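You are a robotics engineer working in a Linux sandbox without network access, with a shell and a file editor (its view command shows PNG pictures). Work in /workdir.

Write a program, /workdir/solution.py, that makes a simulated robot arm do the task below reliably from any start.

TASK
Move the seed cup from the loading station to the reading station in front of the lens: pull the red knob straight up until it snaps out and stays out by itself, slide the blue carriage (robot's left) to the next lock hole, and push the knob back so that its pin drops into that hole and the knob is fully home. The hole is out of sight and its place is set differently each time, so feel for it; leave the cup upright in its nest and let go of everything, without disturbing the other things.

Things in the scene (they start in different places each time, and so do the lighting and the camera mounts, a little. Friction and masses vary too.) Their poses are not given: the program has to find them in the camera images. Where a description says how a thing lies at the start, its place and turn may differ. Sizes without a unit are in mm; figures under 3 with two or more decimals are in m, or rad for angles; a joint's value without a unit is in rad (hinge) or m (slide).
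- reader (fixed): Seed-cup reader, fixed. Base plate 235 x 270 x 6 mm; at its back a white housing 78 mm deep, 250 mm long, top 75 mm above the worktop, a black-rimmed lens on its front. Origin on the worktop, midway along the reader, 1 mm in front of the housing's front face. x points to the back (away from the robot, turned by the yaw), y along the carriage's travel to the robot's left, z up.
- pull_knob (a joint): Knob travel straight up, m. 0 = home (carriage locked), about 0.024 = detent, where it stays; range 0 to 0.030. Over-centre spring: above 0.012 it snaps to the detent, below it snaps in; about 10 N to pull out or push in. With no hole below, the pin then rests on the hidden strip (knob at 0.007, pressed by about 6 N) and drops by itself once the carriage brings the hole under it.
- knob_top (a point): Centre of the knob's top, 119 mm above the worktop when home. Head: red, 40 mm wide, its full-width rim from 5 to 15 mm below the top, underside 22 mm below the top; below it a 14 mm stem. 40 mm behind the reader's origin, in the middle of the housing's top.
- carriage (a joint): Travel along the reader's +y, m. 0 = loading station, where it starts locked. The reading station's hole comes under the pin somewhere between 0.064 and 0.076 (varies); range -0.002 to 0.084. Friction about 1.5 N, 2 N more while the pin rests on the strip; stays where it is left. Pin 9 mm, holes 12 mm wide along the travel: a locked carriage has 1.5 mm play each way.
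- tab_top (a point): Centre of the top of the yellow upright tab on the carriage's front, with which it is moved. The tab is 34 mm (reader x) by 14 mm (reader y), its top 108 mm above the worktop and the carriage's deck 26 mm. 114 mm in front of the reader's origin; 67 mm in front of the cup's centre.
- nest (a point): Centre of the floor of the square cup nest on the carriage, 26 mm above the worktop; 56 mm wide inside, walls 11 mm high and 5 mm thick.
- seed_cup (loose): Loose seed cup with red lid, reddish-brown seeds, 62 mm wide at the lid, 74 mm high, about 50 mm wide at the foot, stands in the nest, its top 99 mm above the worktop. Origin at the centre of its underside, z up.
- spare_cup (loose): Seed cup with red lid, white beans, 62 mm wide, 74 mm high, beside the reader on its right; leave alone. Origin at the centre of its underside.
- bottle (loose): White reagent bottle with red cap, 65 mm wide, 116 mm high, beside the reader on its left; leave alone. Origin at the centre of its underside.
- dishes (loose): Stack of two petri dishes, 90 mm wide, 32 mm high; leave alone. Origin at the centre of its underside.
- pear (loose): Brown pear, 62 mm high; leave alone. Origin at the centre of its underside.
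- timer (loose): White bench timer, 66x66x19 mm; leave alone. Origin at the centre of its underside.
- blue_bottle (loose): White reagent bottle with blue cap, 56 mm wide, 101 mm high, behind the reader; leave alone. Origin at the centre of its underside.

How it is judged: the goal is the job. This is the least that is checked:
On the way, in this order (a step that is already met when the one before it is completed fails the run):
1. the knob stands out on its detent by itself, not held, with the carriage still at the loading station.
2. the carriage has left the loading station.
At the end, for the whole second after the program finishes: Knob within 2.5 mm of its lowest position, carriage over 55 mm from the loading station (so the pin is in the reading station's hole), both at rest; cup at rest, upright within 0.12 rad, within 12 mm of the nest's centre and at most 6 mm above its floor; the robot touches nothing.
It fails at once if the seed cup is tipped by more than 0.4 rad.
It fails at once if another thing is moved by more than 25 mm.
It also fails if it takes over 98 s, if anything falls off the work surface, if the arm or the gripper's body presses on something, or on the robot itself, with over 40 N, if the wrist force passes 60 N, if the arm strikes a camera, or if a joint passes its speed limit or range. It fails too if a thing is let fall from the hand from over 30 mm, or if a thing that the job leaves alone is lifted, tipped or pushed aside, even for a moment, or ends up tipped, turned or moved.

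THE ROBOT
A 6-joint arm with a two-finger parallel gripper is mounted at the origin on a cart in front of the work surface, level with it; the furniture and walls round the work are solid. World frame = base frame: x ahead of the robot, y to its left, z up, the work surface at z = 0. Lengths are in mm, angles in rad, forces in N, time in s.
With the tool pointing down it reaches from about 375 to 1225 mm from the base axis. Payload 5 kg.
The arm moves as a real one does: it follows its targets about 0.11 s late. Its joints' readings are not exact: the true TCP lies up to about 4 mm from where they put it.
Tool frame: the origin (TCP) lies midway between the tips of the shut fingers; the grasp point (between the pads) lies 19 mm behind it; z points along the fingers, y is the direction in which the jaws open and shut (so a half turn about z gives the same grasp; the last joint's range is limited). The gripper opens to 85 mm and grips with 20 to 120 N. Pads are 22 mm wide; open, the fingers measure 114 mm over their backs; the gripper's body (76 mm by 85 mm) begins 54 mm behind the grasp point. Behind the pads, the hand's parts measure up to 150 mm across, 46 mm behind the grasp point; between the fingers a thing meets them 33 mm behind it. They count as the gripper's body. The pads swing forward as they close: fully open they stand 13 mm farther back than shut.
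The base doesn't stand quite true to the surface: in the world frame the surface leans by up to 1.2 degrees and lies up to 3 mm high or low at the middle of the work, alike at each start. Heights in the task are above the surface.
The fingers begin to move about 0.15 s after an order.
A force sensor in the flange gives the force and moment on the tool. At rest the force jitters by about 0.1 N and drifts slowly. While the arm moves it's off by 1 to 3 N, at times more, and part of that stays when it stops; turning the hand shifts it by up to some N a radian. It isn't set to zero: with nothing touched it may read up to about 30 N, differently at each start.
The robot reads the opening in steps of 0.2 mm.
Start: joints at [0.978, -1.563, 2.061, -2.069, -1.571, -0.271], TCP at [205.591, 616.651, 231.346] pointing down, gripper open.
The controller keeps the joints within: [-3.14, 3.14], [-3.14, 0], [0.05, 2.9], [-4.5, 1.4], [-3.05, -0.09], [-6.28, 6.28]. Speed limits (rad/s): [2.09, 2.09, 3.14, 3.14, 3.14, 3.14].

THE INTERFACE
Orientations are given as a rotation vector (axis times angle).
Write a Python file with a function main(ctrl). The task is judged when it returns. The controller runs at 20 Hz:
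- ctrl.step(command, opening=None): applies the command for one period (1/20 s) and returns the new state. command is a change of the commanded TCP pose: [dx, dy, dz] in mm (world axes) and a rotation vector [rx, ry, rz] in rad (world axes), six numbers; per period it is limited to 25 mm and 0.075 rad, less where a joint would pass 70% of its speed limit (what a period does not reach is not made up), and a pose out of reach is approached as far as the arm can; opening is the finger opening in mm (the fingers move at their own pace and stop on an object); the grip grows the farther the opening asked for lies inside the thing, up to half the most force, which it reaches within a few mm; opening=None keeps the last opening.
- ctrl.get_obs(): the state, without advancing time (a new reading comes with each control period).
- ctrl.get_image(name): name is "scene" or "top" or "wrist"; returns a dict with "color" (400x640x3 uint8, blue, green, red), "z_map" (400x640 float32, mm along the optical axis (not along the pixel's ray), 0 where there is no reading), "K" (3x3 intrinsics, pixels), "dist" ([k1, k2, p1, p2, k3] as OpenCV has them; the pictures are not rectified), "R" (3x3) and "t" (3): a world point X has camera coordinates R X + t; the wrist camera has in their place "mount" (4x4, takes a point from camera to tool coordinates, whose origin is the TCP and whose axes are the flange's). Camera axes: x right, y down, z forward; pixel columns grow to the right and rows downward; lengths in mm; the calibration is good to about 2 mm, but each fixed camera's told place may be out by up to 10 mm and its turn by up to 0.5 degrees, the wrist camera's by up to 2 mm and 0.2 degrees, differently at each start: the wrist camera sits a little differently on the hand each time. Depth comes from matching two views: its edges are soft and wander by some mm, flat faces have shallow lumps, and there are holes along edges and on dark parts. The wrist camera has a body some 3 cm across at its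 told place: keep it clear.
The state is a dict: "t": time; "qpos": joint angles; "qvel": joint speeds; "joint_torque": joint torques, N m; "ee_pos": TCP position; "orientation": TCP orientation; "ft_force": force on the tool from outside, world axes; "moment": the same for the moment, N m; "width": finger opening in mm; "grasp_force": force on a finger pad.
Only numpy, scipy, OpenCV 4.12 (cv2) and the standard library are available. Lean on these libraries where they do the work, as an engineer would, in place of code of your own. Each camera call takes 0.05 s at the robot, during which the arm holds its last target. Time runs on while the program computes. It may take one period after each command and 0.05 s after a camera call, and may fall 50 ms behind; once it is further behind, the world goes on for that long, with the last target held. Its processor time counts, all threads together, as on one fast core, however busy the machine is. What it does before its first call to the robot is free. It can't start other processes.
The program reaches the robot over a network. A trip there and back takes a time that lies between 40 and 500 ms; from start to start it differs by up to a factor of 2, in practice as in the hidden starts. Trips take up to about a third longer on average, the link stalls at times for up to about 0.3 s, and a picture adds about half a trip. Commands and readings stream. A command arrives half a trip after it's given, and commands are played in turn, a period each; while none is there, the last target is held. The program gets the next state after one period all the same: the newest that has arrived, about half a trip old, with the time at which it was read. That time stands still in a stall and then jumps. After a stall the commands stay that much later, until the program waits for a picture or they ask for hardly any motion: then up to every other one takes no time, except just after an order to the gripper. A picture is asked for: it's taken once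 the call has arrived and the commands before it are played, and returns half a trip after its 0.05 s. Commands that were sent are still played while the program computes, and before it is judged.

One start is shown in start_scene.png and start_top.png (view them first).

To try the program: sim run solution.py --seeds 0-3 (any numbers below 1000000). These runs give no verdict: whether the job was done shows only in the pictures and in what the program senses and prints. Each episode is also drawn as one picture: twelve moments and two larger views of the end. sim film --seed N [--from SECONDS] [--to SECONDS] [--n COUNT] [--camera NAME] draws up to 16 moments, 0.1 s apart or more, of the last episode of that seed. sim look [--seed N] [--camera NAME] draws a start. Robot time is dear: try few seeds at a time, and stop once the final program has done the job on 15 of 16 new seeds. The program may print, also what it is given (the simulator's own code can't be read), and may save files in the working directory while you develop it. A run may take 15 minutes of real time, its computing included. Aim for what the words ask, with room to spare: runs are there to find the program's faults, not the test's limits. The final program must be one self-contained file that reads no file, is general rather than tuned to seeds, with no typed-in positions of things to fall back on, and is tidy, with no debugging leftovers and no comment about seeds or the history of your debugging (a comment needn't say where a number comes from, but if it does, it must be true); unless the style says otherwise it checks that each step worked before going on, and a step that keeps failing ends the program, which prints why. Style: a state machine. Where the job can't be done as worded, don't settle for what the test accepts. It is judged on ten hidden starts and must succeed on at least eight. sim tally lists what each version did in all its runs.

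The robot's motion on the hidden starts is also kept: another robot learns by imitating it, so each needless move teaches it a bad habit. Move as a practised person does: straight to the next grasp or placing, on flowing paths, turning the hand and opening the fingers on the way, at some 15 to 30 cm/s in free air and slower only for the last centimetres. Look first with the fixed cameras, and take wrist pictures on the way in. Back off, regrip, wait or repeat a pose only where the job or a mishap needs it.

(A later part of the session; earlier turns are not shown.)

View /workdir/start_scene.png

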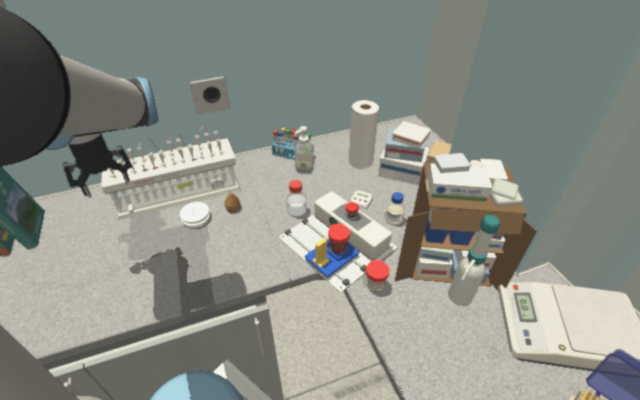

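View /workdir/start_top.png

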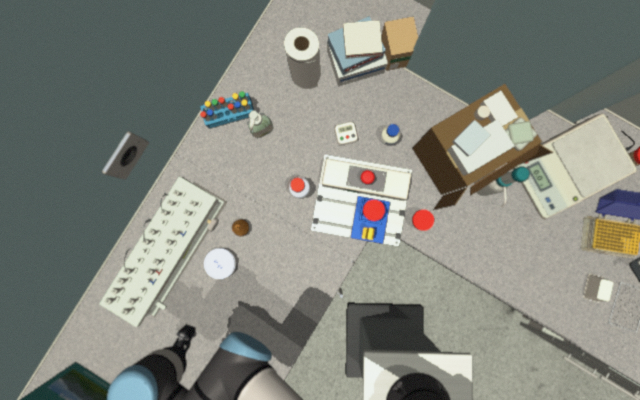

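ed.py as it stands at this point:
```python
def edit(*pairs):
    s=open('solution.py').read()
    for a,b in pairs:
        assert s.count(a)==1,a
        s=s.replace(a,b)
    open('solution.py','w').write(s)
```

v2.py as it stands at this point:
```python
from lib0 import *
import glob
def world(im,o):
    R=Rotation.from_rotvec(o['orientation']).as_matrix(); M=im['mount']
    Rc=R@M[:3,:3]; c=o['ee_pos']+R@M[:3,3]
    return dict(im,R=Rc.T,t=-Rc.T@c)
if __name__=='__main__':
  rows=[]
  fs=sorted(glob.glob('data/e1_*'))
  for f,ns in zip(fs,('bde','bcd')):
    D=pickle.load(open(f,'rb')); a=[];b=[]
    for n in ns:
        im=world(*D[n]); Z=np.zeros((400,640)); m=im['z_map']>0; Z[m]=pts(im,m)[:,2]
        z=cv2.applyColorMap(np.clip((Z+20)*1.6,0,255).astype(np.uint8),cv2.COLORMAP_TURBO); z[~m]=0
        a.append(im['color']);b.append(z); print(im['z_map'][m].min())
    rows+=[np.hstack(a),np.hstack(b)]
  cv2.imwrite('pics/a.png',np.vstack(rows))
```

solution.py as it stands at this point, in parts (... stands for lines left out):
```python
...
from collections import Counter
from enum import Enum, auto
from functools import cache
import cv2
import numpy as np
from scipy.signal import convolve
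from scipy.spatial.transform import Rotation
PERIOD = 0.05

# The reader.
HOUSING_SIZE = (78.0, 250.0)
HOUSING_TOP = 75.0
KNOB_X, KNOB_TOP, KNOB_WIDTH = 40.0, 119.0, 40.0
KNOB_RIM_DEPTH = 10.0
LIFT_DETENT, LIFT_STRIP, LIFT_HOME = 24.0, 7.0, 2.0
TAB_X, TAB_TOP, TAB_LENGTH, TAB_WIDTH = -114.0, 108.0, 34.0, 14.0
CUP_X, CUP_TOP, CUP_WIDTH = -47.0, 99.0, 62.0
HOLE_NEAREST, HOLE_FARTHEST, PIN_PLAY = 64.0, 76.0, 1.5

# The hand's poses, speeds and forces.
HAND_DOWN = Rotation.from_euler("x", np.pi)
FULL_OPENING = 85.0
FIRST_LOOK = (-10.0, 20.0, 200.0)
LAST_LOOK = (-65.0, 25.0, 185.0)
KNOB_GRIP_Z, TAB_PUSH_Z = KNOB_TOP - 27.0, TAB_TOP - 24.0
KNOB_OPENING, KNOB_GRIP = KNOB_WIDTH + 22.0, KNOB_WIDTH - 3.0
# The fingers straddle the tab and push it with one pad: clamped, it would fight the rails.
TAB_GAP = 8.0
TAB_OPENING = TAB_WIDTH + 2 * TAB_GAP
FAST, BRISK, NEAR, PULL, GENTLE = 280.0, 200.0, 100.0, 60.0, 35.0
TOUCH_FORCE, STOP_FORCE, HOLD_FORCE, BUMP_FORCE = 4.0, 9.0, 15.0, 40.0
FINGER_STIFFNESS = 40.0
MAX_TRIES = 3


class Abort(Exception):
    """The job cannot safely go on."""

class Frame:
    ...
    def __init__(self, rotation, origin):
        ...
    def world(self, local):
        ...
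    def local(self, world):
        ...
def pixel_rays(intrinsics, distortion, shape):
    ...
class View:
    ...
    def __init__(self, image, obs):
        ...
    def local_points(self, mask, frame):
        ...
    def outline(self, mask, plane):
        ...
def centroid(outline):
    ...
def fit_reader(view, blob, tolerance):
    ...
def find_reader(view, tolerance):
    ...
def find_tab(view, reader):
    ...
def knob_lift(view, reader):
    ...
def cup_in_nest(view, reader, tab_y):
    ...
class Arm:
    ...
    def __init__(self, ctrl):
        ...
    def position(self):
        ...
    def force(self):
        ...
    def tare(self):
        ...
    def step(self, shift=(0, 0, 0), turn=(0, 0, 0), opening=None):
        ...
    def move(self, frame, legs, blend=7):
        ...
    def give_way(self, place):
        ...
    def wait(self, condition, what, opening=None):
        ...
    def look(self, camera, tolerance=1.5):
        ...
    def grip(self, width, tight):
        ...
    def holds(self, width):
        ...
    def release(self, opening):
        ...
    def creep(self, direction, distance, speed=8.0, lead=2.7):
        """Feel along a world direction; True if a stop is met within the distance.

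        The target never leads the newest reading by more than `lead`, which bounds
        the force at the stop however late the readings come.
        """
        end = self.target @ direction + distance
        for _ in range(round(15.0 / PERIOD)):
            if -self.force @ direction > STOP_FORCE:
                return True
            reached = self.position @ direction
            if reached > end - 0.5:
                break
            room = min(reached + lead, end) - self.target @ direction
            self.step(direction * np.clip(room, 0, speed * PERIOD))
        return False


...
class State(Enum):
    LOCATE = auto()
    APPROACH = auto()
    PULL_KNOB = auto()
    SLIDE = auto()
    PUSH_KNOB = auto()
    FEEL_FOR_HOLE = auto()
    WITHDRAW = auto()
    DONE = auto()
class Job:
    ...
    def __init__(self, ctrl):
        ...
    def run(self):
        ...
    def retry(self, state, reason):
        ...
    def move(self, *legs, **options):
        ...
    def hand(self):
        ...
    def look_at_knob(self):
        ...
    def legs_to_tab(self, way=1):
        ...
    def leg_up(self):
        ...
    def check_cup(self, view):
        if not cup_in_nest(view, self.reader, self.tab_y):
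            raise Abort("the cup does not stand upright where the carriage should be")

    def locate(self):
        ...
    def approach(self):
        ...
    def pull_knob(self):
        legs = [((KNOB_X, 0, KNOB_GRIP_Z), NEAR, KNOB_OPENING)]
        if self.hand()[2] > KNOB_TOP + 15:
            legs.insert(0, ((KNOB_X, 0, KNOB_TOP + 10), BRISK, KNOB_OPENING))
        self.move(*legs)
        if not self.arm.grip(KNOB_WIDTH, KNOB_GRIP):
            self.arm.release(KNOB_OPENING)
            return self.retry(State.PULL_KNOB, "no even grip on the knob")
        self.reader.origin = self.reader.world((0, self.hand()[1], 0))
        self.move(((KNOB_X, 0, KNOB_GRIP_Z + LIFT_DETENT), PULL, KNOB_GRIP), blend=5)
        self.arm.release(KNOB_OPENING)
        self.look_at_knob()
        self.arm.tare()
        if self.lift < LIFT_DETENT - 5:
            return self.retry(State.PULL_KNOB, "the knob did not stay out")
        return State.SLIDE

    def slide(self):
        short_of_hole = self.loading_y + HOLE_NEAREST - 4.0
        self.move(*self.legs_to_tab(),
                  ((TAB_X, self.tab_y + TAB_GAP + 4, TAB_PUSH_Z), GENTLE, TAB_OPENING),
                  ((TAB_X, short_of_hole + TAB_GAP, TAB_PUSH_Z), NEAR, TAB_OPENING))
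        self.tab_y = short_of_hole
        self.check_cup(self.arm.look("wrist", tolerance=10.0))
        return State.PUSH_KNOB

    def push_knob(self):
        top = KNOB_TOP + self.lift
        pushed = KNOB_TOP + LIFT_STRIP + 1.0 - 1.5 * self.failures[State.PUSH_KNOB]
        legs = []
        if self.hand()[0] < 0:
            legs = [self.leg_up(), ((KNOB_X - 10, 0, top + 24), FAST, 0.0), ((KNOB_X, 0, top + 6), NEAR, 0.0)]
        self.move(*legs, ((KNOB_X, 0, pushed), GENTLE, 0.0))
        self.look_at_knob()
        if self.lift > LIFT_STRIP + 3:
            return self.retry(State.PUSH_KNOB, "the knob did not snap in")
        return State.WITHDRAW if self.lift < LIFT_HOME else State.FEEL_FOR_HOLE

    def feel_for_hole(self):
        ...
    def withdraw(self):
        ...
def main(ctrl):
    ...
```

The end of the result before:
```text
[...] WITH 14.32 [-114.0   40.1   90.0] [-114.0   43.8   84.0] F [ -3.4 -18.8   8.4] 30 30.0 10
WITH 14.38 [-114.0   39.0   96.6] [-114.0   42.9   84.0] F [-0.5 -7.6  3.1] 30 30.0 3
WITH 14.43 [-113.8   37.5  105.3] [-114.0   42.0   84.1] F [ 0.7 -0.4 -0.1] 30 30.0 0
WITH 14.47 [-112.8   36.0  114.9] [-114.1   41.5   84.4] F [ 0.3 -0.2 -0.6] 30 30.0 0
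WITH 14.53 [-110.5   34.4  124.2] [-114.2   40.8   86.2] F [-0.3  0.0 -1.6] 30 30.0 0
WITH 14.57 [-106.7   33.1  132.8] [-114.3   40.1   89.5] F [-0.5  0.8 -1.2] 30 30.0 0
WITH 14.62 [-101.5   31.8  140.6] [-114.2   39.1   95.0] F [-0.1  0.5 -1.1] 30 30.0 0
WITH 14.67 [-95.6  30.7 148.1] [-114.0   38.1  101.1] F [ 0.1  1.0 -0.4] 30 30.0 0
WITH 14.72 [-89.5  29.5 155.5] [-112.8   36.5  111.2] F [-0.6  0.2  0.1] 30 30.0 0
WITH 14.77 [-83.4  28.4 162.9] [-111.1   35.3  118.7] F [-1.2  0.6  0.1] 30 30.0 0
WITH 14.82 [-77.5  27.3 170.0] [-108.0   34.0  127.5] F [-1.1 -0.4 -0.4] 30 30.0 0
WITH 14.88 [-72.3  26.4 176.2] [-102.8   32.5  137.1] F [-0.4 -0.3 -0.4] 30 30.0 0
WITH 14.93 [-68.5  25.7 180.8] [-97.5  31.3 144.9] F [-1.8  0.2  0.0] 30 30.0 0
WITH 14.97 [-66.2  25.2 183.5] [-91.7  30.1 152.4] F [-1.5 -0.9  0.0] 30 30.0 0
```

```bash
cd /workdir; python3 - <<'E'
from ed import edit
edit(
('"""Feel along a world direction; True if a stop is met within the distance.','"""Feel along a world direction until a stop is met or the distance is covered.'),
('''            if -self.force @ direction > STOP_FORCE:
                return True
            reached = self.position @ direction
            if reached > end - 0.5:
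                break
''','''            reached = self.position @ direction
            if -self.force @ direction > STOP_FORCE or reached > end - 0.7:
                return
'''),
('''            self.step(direction * np.clip(room, 0, speed * PERIOD))
        return False
''','''            self.step(direction * np.clip(room, 0, speed * PERIOD))
        raise Abort("the hand made no headway while feeling for a stop")
'''),
('''        if not cup_in_nest(view, self.reader, self.tab_y):
            raise Abort("the cup does not stand upright where the carriage should be")
''','''        """Make sure that the cup has come along, looking again if in doubt."""
        for attempt in range(MAX_TRIES):
            if cup_in_nest(self.arm.look("wrist") if attempt else view, self.reader, self.tab_y):
                return
        raise Abort("the cup does not stand upright where the carriage should be")
'''),
("LIFT_DETENT, LIFT_STRIP, LIFT_HOME = 24.0, 7.0, 2.0","LIFT_DETENT, LIFT_STRIP = 24.0, 7.0\nLIFT_HOME = 2.0   # the most lift that counts as fully home"),
("FINGER_STIFFNESS = 40.0","FINGER_STIFFNESS = 40.0   # N/mm, sideways"),
)
s=open('solution.py').read()
for a,b in [("KNOB_GRIP_Z + LIFT_DETENT)","KNOB_GRIP_Z + (LIFT_DETENT if self.failures[State.PULL_KNOB] else 7))"),
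("LIFT_STRIP + 1.0 - 1.5 * self.failures[State.PUSH_KNOB]","LIFT_STRIP + (1 if self.failures[State.PUSH_KNOB] else 10)"),
("HOLE_NEAREST - 4.0","73.0")]:
    assert a in s; s=s.replace(a,b)
open('fault.py','w').write(s+open('hook.py').read())
E
sim run fault.py --seeds 4; sed -n '/^class Arm/,$p' solution.py
```

```text
seed 4: ran (25.3 s)
  peaks (forces smoothed over 0.04 s; joint_speed as a share of its limit): {'wrist_N': 24.31, 'joint_speed': 0.24}
  printed:
    PULL_KNOB: the knob did not stay out; going to PULL_KNOB
    PUSH_KNOB: the knob did not snap in; going to PUSH_KNOB
    WITHDRAW: the knob still stands 6.8 mm out; going to FEEL_FOR_HOLE
    Done: carriage locked 63 mm from the loading station, knob at 0.1 mm.
    tag 14785 origin [625.1 194.3   0.8] rpy [-0.4   0.01 -7.64] load_y -34.35 pic0 t 0.1917
    APPROACH       t=0.2 lift_in=0.0 F [-2. -0. -3.] [1. 5. 2.] grip 0
    PULL_KNOB      t=3.1 lift_in=0.0 F [ -4.  -2. -11.] [ 6.  1. 10.] grip 49
    SLIDE          t=8.7 lift_in=23.5 F [-2. -3. -1.] [2. 1. 3.] grip 1
    PUSH_KNOB      t=11.2 lift_in=23.5 F [-6. -2. -2.] [1. 1. 9.] grip 4
    FEEL_FOR_HOLE  t=14.1 lift_in=6.4 F [-2. -4. -1.] [2. 1. 3.] grip 1
    WITHDRAW       t=17.2 lift_in=6.4 F [-1. -4. -1.] [1. 1. 3.] grip 1
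    FEEL_FOR_HOLE  t=18.6 lift_in=6.8 F [-2. -2. -7.] [ 3. 18.  3.] grip 9
    WITHDRAW       t=22.6 lift_in=6.8 F [ -2.  -1. -10.] [ 5. 23.  1.] grip 12
seed 4 drawn, picture: /workdir/pics/film_18_4.png
1 run
class Arm:
    """Keeps the commanded world pose and streams smooth, force-guarded moves."""

    def __init__(self, ctrl):
        self.ctrl = ctrl
        self.obs = ctrl.get_obs()
        self.target = np.array(self.obs["ee_pos"])
        self.rotation = Rotation.from_rotvec(self.obs["orientation"])
        self.opening = FULL_OPENING
        self.tare()

    @property
    def position(self):
        return self.obs["ee_pos"]

    @property
    def force(self):
        return self.obs["ft_force"] - self.force_zero

    def tare(self):
        self.force_zero = np.array(self.obs["ft_force"])

    def step(self, shift=(0, 0, 0), turn=(0, 0, 0), opening=None):
        self.target = self.target + shift
        self.rotation = Rotation.from_rotvec(turn) * self.rotation
        if opening is not None:
            self.opening = opening
        self.obs = self.ctrl.step(np.r_[shift, turn].astype(float), opening)

    def move(self, frame, legs, blend=7):
        """Follow legs of (place, speed, opening), turning the hand square to the frame.

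        Starts, corners and stops are rounded over `blend` periods.
        """
        shifts, openings, start = [], [], self.target
        for place, speed, opening in legs:
            end = frame.world(place)
            count = max(1, round(np.linalg.norm(end - start) / (speed * PERIOD)))
            shifts += [(end - start) / count] * count
            openings += [opening] * count
            start = end
        window = np.hanning(blend + 2)[1:-1]
        shifts = convolve(shifts, window[:, None] / window.sum(), method="direct")
        openings = np.pad(openings, (blend // 2, (blend - 1) // 2), mode="edge")
        turn = (frame.rotation * HAND_DOWN * self.rotation.inv()).as_rotvec()
        lengths = np.linalg.norm(shifts, axis=1) + 1e-9
        for shift, share, opening in zip(shifts, lengths / lengths.sum(), openings):
            before = self.position
            self.step(shift, share * turn, float(opening))
            load = np.linalg.norm(self.force)
            if load > BUMP_FORCE:
                self.give_way(before)
                raise Abort(f"the hand met {load:.0f} N of resistance")

    def give_way(self, place):
        """Take the target back to a world place as quickly as the controller allows."""
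        shift = place - self.target
        count = int(np.linalg.norm(shift) // 20) + 1
        for _ in range(count):
            self.step(shift / count)

    def wait(self, condition, what, opening=None):
        for _ in range(round(3.0 / PERIOD)):
            if condition():
                return
            self.step(opening=opening)
        raise Abort(f"timed out waiting for {what}")

    def look(self, camera, tolerance=1.5):
        """Take a picture once the hand is within the tolerance of its target."""
        self.wait(lambda: np.linalg.norm(self.position - self.target) < tolerance, "the arm to arrive")
        image = self.ctrl.get_image(camera)
        self.obs = self.ctrl.get_obs()
        return View(image, self.obs)

    def grip(self, width, tight):
        """Close gently on a thing, yielding sideways so that both pads bear alike."""
        jaw_axis = self.rotation.apply([0, 1, 0])
        opening = width + 6.0
        for _ in range(round(2.5 / PERIOD)):
            side = self.force @ jaw_axis
            if abs(side) < STOP_FORCE:
                opening = max(opening - 1.0, tight)
            off_centre = 0.0
            if abs(side) > TOUCH_FORCE:
                off_centre = (self.position - self.target) @ jaw_axis + side / FINGER_STIFFNESS
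            self.step(jaw_axis * np.clip(off_centre, -0.4, 0.4), opening=opening)
            if self.holds(width) and abs(self.force @ jaw_axis) < 2 * TOUCH_FORCE:
                return True
        return False

    def holds(self, width):
        return self.obs["grasp_force"] > HOLD_FORCE and abs(self.obs["width"] - width) < 4

    def release(self, opening):
        self.wait(lambda: self.obs["width"] > opening - 18, "the fingers to open", opening)

    def creep(self, direction, distance, speed=8.0, lead=2.7):
        """Feel along a world direction until a stop is met or the distance is covered.

        The target never leads the newest reading by more than `lead`, which bounds
        the force at the stop however late the readings come.
        """
        end = self.target @ direction + distance
        for _ in range(round(15.0 / PERIOD)):
            reached = self.position @ direction
            if -self.force @ direction > STOP_FORCE or reached > end - 0.7:
                return
            room = min(reached + lead, end) - self.target @ direction
            self.step(direction * np.clip(room, 0, speed * PERIOD))
        raise Abort("the hand made no headway while feeling for a stop")


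# ------------------------------------------------------------- state machine

class State(Enum):
    LOCATE = auto()
    APPROACH = auto()
    PULL_KNOB = auto()
    SLIDE = auto()
    PUSH_KNOB = auto()
    FEEL_FOR_HOLE = auto()
    WITHDRAW = auto()
    DONE = auto()


class Job:
    """Each state's method does one step, checks it and returns the next state."""

    def __init__(self, ctrl):
        self.arm = Arm(ctrl)
        self.state = State.LOCATE
        self.failures = Counter()
        self.reader = None
        self.loading_y = None   # the tab's y at the loading station
        self.tab_y = None
        self.lift = 0.0

    def run(self):
        steps = {
            State.LOCATE: self.locate,
            State.APPROACH: self.approach,
            State.PULL_KNOB: self.pull_knob,
            State.SLIDE: self.slide,
            State.PUSH_KNOB: self.push_knob,
            State.FEEL_FOR_HOLE: self.feel_for_hole,
            State.WITHDRAW: self.withdraw,
        }
        try:
            while self.state is not State.DONE:
                self.state = steps[self.state]()
        except Abort as reason:
            print(f"Gave up in {self.state.name}: {reason}")

    def retry(self, state, reason):
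        self.failures[self.state] += 1
        if self.failures[self.state] >= MAX_TRIES:
            raise Abort(f"{reason} ({MAX_TRIES} tries)")
        print(f"{self.state.name}: {reason}; going to {state.name}")
        return state

    def move(self, *legs, **options):
        self.arm.move(self.reader, legs, **options)

    def hand(self):
        """Where the hand was last sent."""
        return self.reader.local(self.arm.target)

    def look_at_knob(self):
        """Measure the knob's lift with the wrist camera, and return the view."""
        for _ in range(MAX_TRIES):
            view = self.arm.look("wrist")
            self.lift = knob_lift(view, self.reader)
            if self.lift is not None:
                return view
        raise Abort("the knob cannot be seen")

    def legs_to_tab(self, way=1):
        """Over the cup and down astride the tab, the pushing pad just short of it."""
        x, y, z = self.hand()
        legs = []
        if x > 0:
            legs.append(((x - KNOB_WIDTH, y, z + 14), BRISK, max(self.arm.opening, TAB_OPENING)))
        return legs + [((TAB_X, self.tab_y, TAB_TOP + 24), FAST, TAB_OPENING),
                       ((TAB_X, self.tab_y, TAB_TOP - 4), BRISK, TAB_OPENING),
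                       ((TAB_X, self.tab_y + way * (TAB_GAP - 3), TAB_PUSH_Z), NEAR, TAB_OPENING)]

    def leg_up(self):
        """Up and clear of the tab or the knob, whichever the hand is at."""
        x, y, z = self.hand()
        place = (TAB_X, self.tab_y, TAB_TOP + 18) if x < 0 else (x, y, z + 15)
        return place, BRISK, TAB_OPENING

    def check_cup(self, view):
        """Make sure that the cup has come along, looking again if in doubt."""
        for attempt in range(MAX_TRIES):
            if cup_in_nest(self.arm.look("wrist") if attempt else view, self.reader, self.tab_y):
                return
        raise Abort("the cup does not stand upright where the carriage should be")

    def locate(self):
        for camera in ("top", "scene"):
            reader = find_reader(self.arm.look(camera), tolerance=50.0)
            if reader is not None:
                # From this far off the measured lean is mostly noise.
                level = Rotation.from_euler("z", np.arctan2(reader.x[1], reader.x[0]))
                self.reader = Frame(level, reader.world((0, 0, KNOB_TOP)) - [0, 0, KNOB_TOP])
                return State.APPROACH
        return self.retry(State.LOCATE, "the fixed cameras do not show the reader")

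    def approach(self):
        self.move((FIRST_LOOK, FAST, FULL_OPENING))
        view = self.arm.look("wrist")
        self.arm.tare()
        reader = find_reader(view, tolerance=20.0)
        if reader is None:
            return self.retry(State.APPROACH, "the wrist camera does not show the reader")
        self.reader = reader
        self.loading_y = self.tab_y = find_tab(view, reader)
        if self.tab_y is None:
            return self.retry(State.APPROACH, "the wrist camera does not show the tab")
        return State.PULL_KNOB

    def pull_knob(self):
        legs = [((KNOB_X, 0, KNOB_GRIP_Z), NEAR, KNOB_OPENING)]
        if self.hand()[2] > KNOB_TOP + 15:
            legs.insert(0, ((KNOB_X, 0, KNOB_TOP + 10), BRISK, KNOB_OPENING))
        self.move(*legs)
        if not self.arm.grip(KNOB_WIDTH, KNOB_GRIP):
            self.arm.release(KNOB_OPENING)
            return self.retry(State.PULL_KNOB, "no even grip on the knob")
        self.reader.origin = self.reader.world((0, self.hand()[1], 0))
        self.move(((KNOB_X, 0, KNOB_GRIP_Z + LIFT_DETENT), PULL, KNOB_GRIP), blend=5)
        self.arm.release(KNOB_OPENING)
        self.look_at_knob()
        self.arm.tare()
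        if self.lift < LIFT_DETENT - 5:
            return self.retry(State.PULL_KNOB, "the knob did not stay out")
        return State.SLIDE

    def slide(self):
        short_of_hole = self.loading_y + HOLE_NEAREST - 4.0
        self.move(*self.legs_to_tab(),
                  ((TAB_X, self.tab_y + TAB_GAP + 4, TAB_PUSH_Z), GENTLE, TAB_OPENING),
                  ((TAB_X, short_of_hole + TAB_GAP, TAB_PUSH_Z), NEAR, TAB_OPENING))
        self.tab_y = short_of_hole
        self.check_cup(self.arm.look("wrist", tolerance=10.0))
        return State.PUSH_KNOB

    def push_knob(self):
        top = KNOB_TOP + self.lift
        pushed = KNOB_TOP + LIFT_STRIP + 1.0 - 1.5 * self.failures[State.PUSH_KNOB]
        legs = []
        if self.hand()[0] < 0:
            legs = [self.leg_up(), ((KNOB_X - 10, 0, top + 24), FAST, 0.0), ((KNOB_X, 0, top + 6), NEAR, 0.0)]
        self.move(*legs, ((KNOB_X, 0, pushed), GENTLE, 0.0))
        self.look_at_knob()
        if self.lift > LIFT_STRIP + 3:
            return self.retry(State.PUSH_KNOB, "the knob did not snap in")
        return State.WITHDRAW if self.lift < LIFT_HOME else State.FEEL_FOR_HOLE

    def feel_for_hole(self):
        travel = self.tab_y - self.loading_y
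        if travel < HOLE_FARTHEST + PIN_PLAY:
            way, last_place = 1, HOLE_FARTHEST
        else:
            way, last_place = -1, HOLE_NEAREST
        self.move(*self.legs_to_tab(way))
        end_y = self.loading_y + last_place + way * (TAB_GAP + PIN_PLAY + 4.5)
        self.arm.creep(way * self.reader.y, abs(end_y - self.hand()[1]))
        stop_y = self.reader.local(self.arm.position)[1]
        self.tab_y = stop_y - way * (TAB_GAP + 1.0)
        # Unload the pin and the pad before the hand rises.
        self.move(((TAB_X, stop_y - way * 2.0, TAB_PUSH_Z), NEAR, TAB_OPENING), blend=2)
        return State.WITHDRAW

    def withdraw(self):
        self.move(self.leg_up(), (LAST_LOOK, BRISK, TAB_OPENING))
        self.check_cup(self.look_at_knob())
        if self.lift > LIFT_HOME:
            return self.retry(State.FEEL_FOR_HOLE, f"the knob still stands {self.lift:.1f} mm out")
        travel = self.tab_y - self.loading_y
        print(f"Done: carriage locked {travel:.0f} mm from the loading station, knob at {self.lift:.1f} mm.")
        return State.DONE


def main(ctrl):
    Job(ctrl).run()
```

```bash
cd /workdir; sim run solution.py --seeds 100-107
```

```text
seed 100: ran (18.46 s, 0.07 s of it while the program computed)
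  peaks (forces smoothed over 0.04 s; joint_speed as a share of its limit): {'wrist_N': 23.93, 'joint_speed': 0.26}
  printed:
    Done: carriage locked 76 mm from the loading station, knob at 0.3 mm.
seed 101: ran (18.01 s, 0.11 s of it while the program computed)
  peaks (forces smoothed over 0.04 s; joint_speed as a share of its limit): {'wrist_N': 23.19, 'joint_speed': 0.24}
  printed:
    Done: carriage locked 65 mm from the loading station, knob at 0.2 mm.
seed 102: ran (16.0 s, 0.12 s of it while the program computed)
  peaks (forces smoothed over 0.04 s; joint_speed as a share of its limit): {'wrist_N': 23.5, 'joint_speed': 0.23}
  printed:
    Done: carriage locked 65 mm from the loading station, knob at 0.2 mm.
seed 103: ran (17.66 s, 0.07 s of it while the program computed)
  peaks (forces smoothed over 0.04 s; joint_speed as a share of its limit): {'wrist_N': 26.33, 'joint_speed': 0.25}
  printed:
    Done: carriage locked 73 mm from the loading station, knob at -0.0 mm.
seed 104: ran (18.1 s)
  peaks (forces smoothed over 0.04 s; joint_speed as a share of its limit): {'wrist_N': 24.69, 'joint_speed': 0.24}
  printed:
    Done: carriage locked 72 mm from the loading station, knob at 0.1 mm.
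seed 105: ran (17.01 s, 0.11 s of it while the program computed)
  peaks (forces smoothed over 0.04 s; joint_speed as a share of its limit): {'wrist_N': 23.44, 'joint_speed': 0.25}
  printed:
    Done: carriage locked 70 mm from the loading station, knob at 0.2 mm.
seed 106: ran (17.3 s, 0.05 s of it while the program computed)
  peaks (forces smoothed over 0.04 s; joint_speed as a share of its limit): {'wrist_N': 23.01, 'joint_speed': 0.24}
  printed:
    Done: carriage locked 69 mm from the loading station, knob at 0.2 mm.
seed 107: ran (17.62 s, 0.18 s of it while the program computed)
  peaks (forces smoothed over 0.04 s; joint_speed as a share of its limit): {'wrist_N': 20.48, 'joint_speed': 0.25}
  printed:
    Done: carriage locked 75 mm from the loading station, knob at 0.2 mm.
seed 100 drawn, picture: /workdir/pics/film_26_100.png
seed 101 drawn, picture: /workdir/pics/film_26_101.png
seed 102 drawn, picture: /workdir/pics/film_26_102.png
seed 103 drawn, picture: /workdir/pics/film_26_103.png
seed 104 drawn, picture: /workdir/pics/film_26_104.png
seed 105 drawn, picture: /workdir/pics/film_26_105.png
seed 106 drawn, picture: /workdir/pics/film_26_106.png
seed 107 drawn, picture: /workdir/pics/film_26_107.png
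8 run
```

```bash
cd /workdir; sim run solution.py --seeds 108-115 | grep -v drawn; python3 - <<'E'
import cv2,glob,numpy as np
T=[cv2.resize(cv2.imread(glob.glob(f'pics/film_*_{s}.png')[0])[675:],(660,248),interpolation=cv2.INTER_AREA) for s in range(100,116)]+[np.zeros((248,660,3),np.uint8)]*2
cv2.imwrite('pics/a.png',np.vstack([np.hstack(T[i:i+3]) for i in range(0,18,3)]))
E
sim tally; python3 -m pyflakes solution.py 2>/dev/null; sed -n 1,48p solution.py
```

View /workdir/pics/a.png

View /workdir/pics/film_26_100.png

```text
seed 108: ran (16.67 s, 0.05 s of it while the program computed)
  peaks (forces smoothed over 0.04 s; joint_speed as a share of its limit): {'wrist_N': 23.93, 'joint_speed': 0.25}
  printed:
    Done: carriage locked 72 mm from the loading station, knob at 0.2 mm.
seed 109: ran (18.64 s, 0.11 s of it while the program computed)
  peaks (forces smoothed over 0.04 s; joint_speed as a share of its limit): {'wrist_N': 25.03, 'joint_speed': 0.24}
  printed:
    Done: carriage locked 71 mm from the loading station, knob at 0.2 mm.
seed 110: ran (18.05 s, 0.15 s of it while the program computed)
  peaks (forces smoothed over 0.04 s; joint_speed as a share of its limit): {'wrist_N': 22.01, 'joint_speed': 0.27}
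  printed:
    Done: carriage locked 76 mm from the loading station, knob at 0.1 mm.
seed 111: ran (18.15 s, 0.05 s of it while the program computed)
  peaks (forces smoothed over 0.04 s; joint_speed as a share of its limit): {'wrist_N': 22.87, 'joint_speed': 0.26}
  printed:
    Done: carriage locked 68 mm from the loading station, knob at 0.2 mm.
seed 112: ran (17.57 s, 0.05 s of it while the program computed)
  peaks (forces smoothed over 0.04 s; joint_speed as a share of its limit): {'wrist_N': 26.66, 'joint_speed': 0.23}
  printed:
    Done: carriage locked 72 mm from the loading station, knob at 0.1 mm.
seed 113: ran (16.07 s, 0.18 s of it while the program computed)
  peaks (forces smoothed over 0.04 s; joint_speed as a share of its limit): {'wrist_N': 21.04, 'joint_speed': 0.27}
  printed:
    Done: carriage locked 66 mm from the loading station, knob at 0.1 mm.
seed 114: ran (17.22 s, 0.24 s of it while the program computed)
  peaks (forces smoothed over 0.04 s; joint_speed as a share of its limit): {'wrist_N': 18.87, 'joint_speed': 0.26}
  printed:
    Done: carriage locked 73 mm from the loading station, knob at -0.1 mm.
seed 115: ran (17.28 s, 0.17 s of it while the program computed)
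  peaks (forces smoothed over 0.04 s; joint_speed as a share of its limit): {'wrist_N': 18.34, 'joint_speed': 0.25}
  printed:
    Done: carriage locked 74 mm from the loading station, knob at 0.1 mm.
8 run
version 1, grab.py: 6 runs, on seeds 0-5; peak wrist force 0 N, highest fall 0 mm, largest shift of a thing to be left alone 0 mm
version 2, exp1.py: 2 runs, on seeds 0-1; peak wrist force 64 N, highest fall 0 mm, largest shift of a thing to be left alone 0 mm
version 3, dev.py: 1 runs, on seeds 1; peak wrist force 17 N, highest fall 0 mm, largest shift of a thing to be left alone 0 mm
version 4, dev.py: 4 runs, on seeds 2-5; peak wrist force 36 N, highest fall 0 mm, largest shift of a thing to be left alone 0 mm
version 5, dev.py: 4 runs, on seeds 0,2,4,6; peak wrist force 26 N, highest fall 0 mm, largest shift of a thing to be left alone 0 mm
version 6, fault.py: 1 runs, on seeds 4; peak wrist force 24 N, highest fall 0 mm, largest shift of a thing to be left alone 0 mm
version 7, solution.py as it stands: 16 runs, on seeds 100-115; peak wrist force 27 N, highest fall 0 mm, largest shift of a thing to be left alone 0 mm
"""Move the seed cup from the reader's loading station to its reading station.

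The knob is pulled out, the carriage is slid to just short of the nearest place the
hole can be, and the knob is pushed in so that its pin rides on the strip. The carriage
is then eased on until the pin has dropped and stops it.

Units are mm, N, s and rad. Places are in the reader's frame unless called "world".
"""
from collections import Counter
from enum import Enum, auto
from functools import cache

import cv2
import numpy as np
from scipy.signal import convolve
from scipy.spatial.transform import Rotation

PERIOD = 0.05

# The reader.
HOUSING_SIZE = (78.0, 250.0)
HOUSING_TOP = 75.0
KNOB_X, KNOB_TOP, KNOB_WIDTH = 40.0, 119.0, 40.0
KNOB_RIM_DEPTH = 10.0
LIFT_DETENT, LIFT_STRIP = 24.0, 7.0
LIFT_HOME = 2.0   # the most lift that counts as fully home
TAB_X, TAB_TOP, TAB_LENGTH, TAB_WIDTH = -114.0, 108.0, 34.0, 14.0
CUP_X, CUP_TOP, CUP_WIDTH = -47.0, 99.0, 62.0
HOLE_NEAREST, HOLE_FARTHEST, PIN_PLAY = 64.0, 76.0, 1.5

# The hand's poses, speeds and forces.
HAND_DOWN = Rotation.from_euler("x", np.pi)
FULL_OPENING = 85.0
FIRST_LOOK = (-10.0, 20.0, 200.0)
LAST_LOOK = (-65.0, 25.0, 185.0)
KNOB_GRIP_Z, TAB_PUSH_Z = KNOB_TOP - 27.0, TAB_TOP - 24.0
KNOB_OPENING, KNOB_GRIP = KNOB_WIDTH + 22.0, KNOB_WIDTH - 3.0
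# The fingers straddle the tab and push it with one pad: clamped, it would fight the rails.
TAB_GAP = 8.0
TAB_OPENING = TAB_WIDTH + 2 * TAB_GAP
FAST, BRISK, NEAR, PULL, GENTLE = 280.0, 200.0, 100.0, 60.0, 35.0
TOUCH_FORCE, STOP_FORCE, HOLD_FORCE, BUMP_FORCE = 4.0, 9.0, 15.0, 40.0
FINGER_STIFFNESS = 40.0   # N/mm, sideways
MAX_TRIES = 3


class Abort(Exception):
    """The job cannot safely go on."""
```

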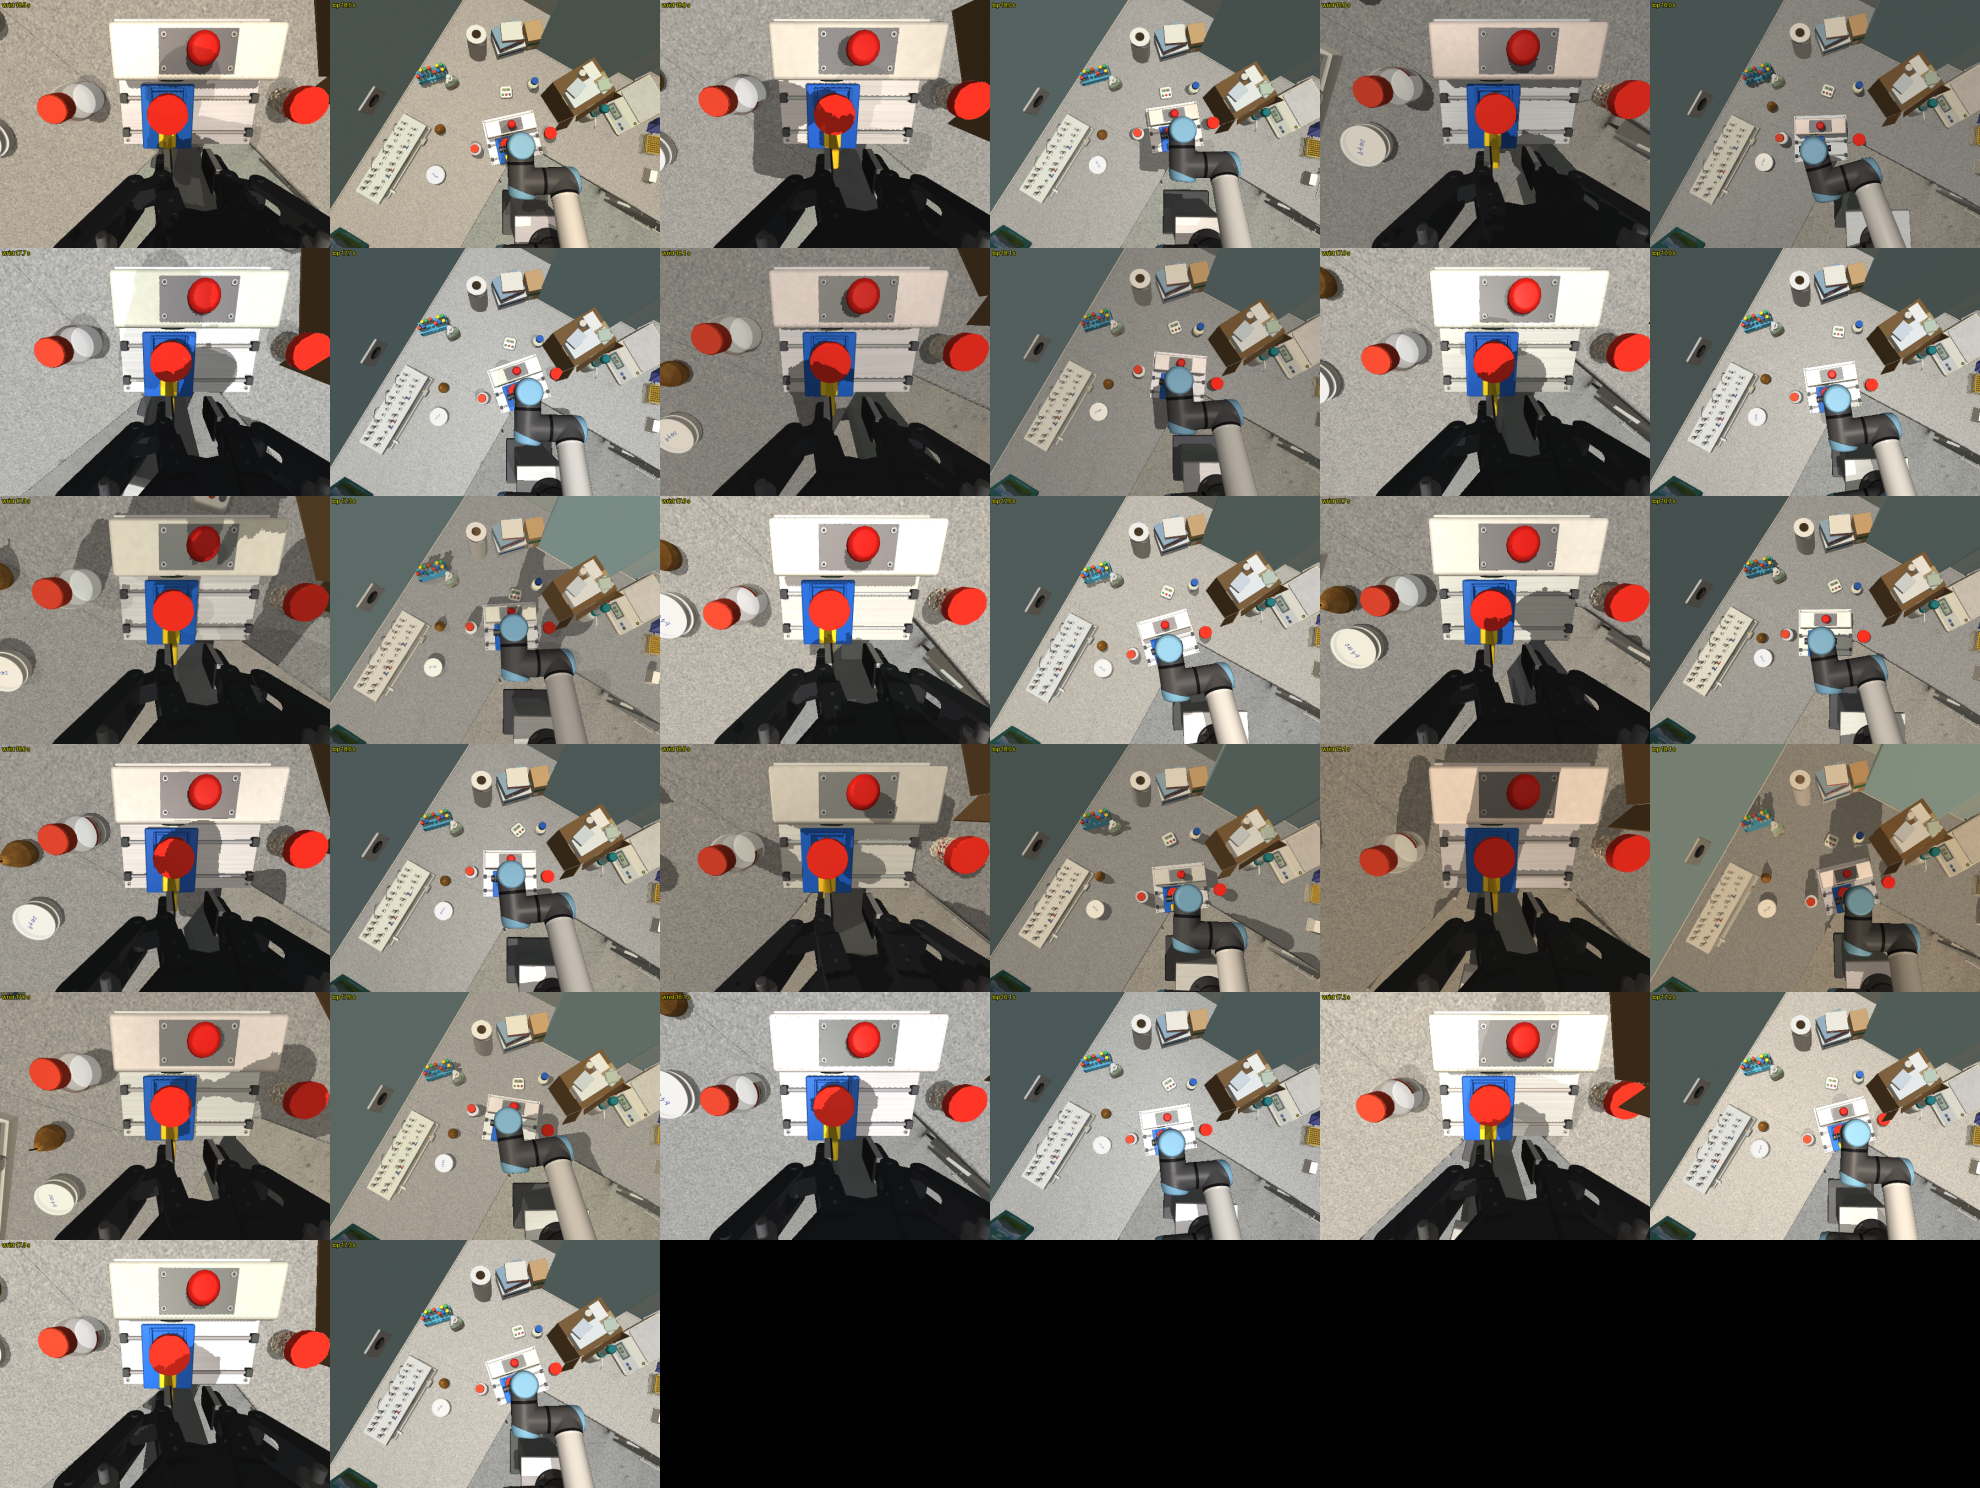

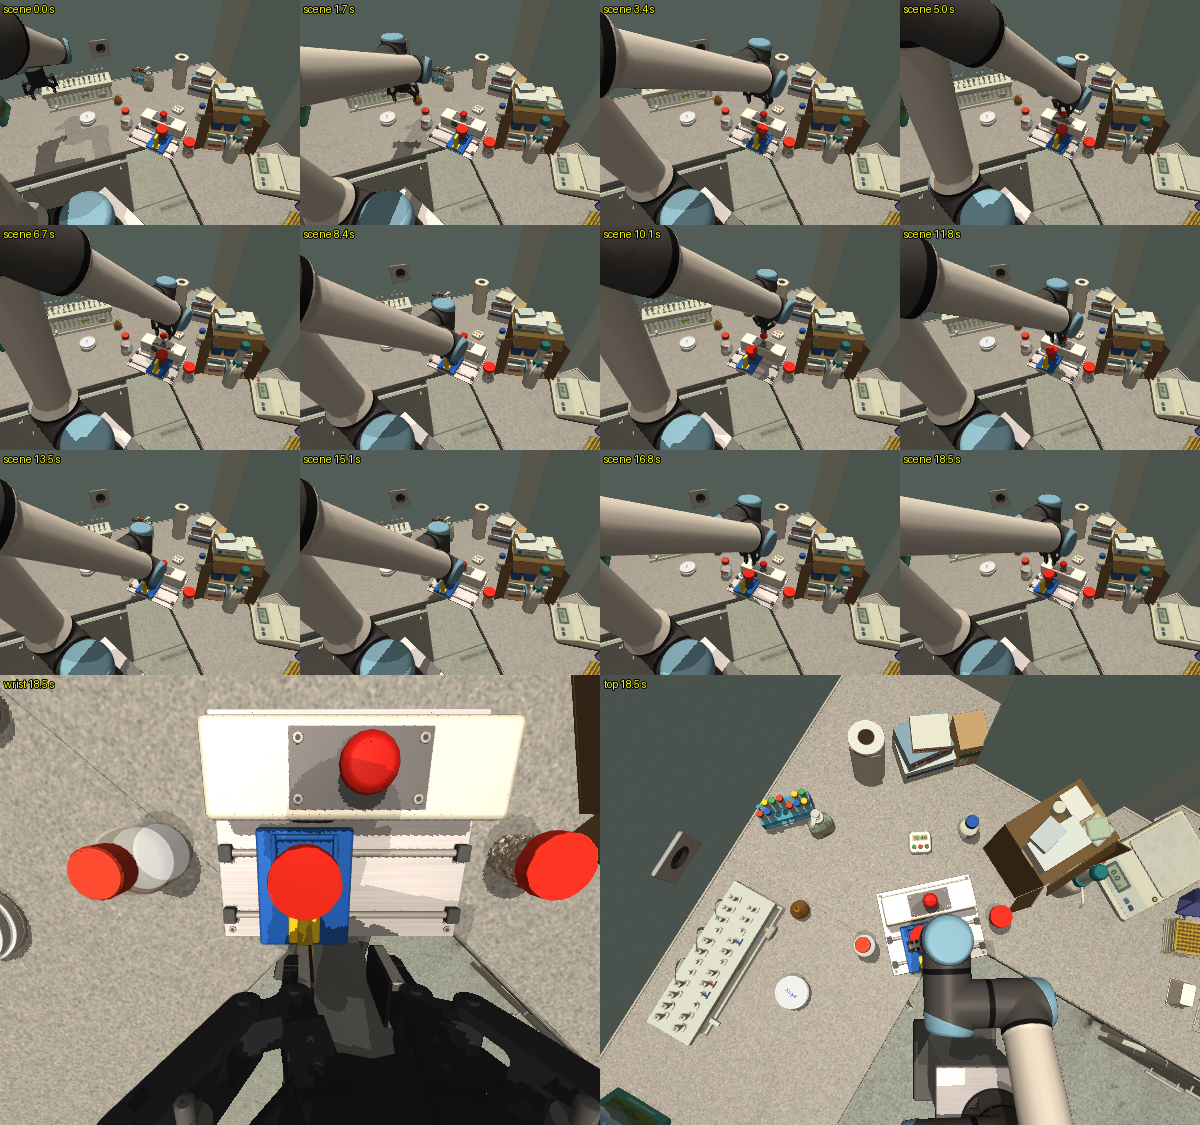

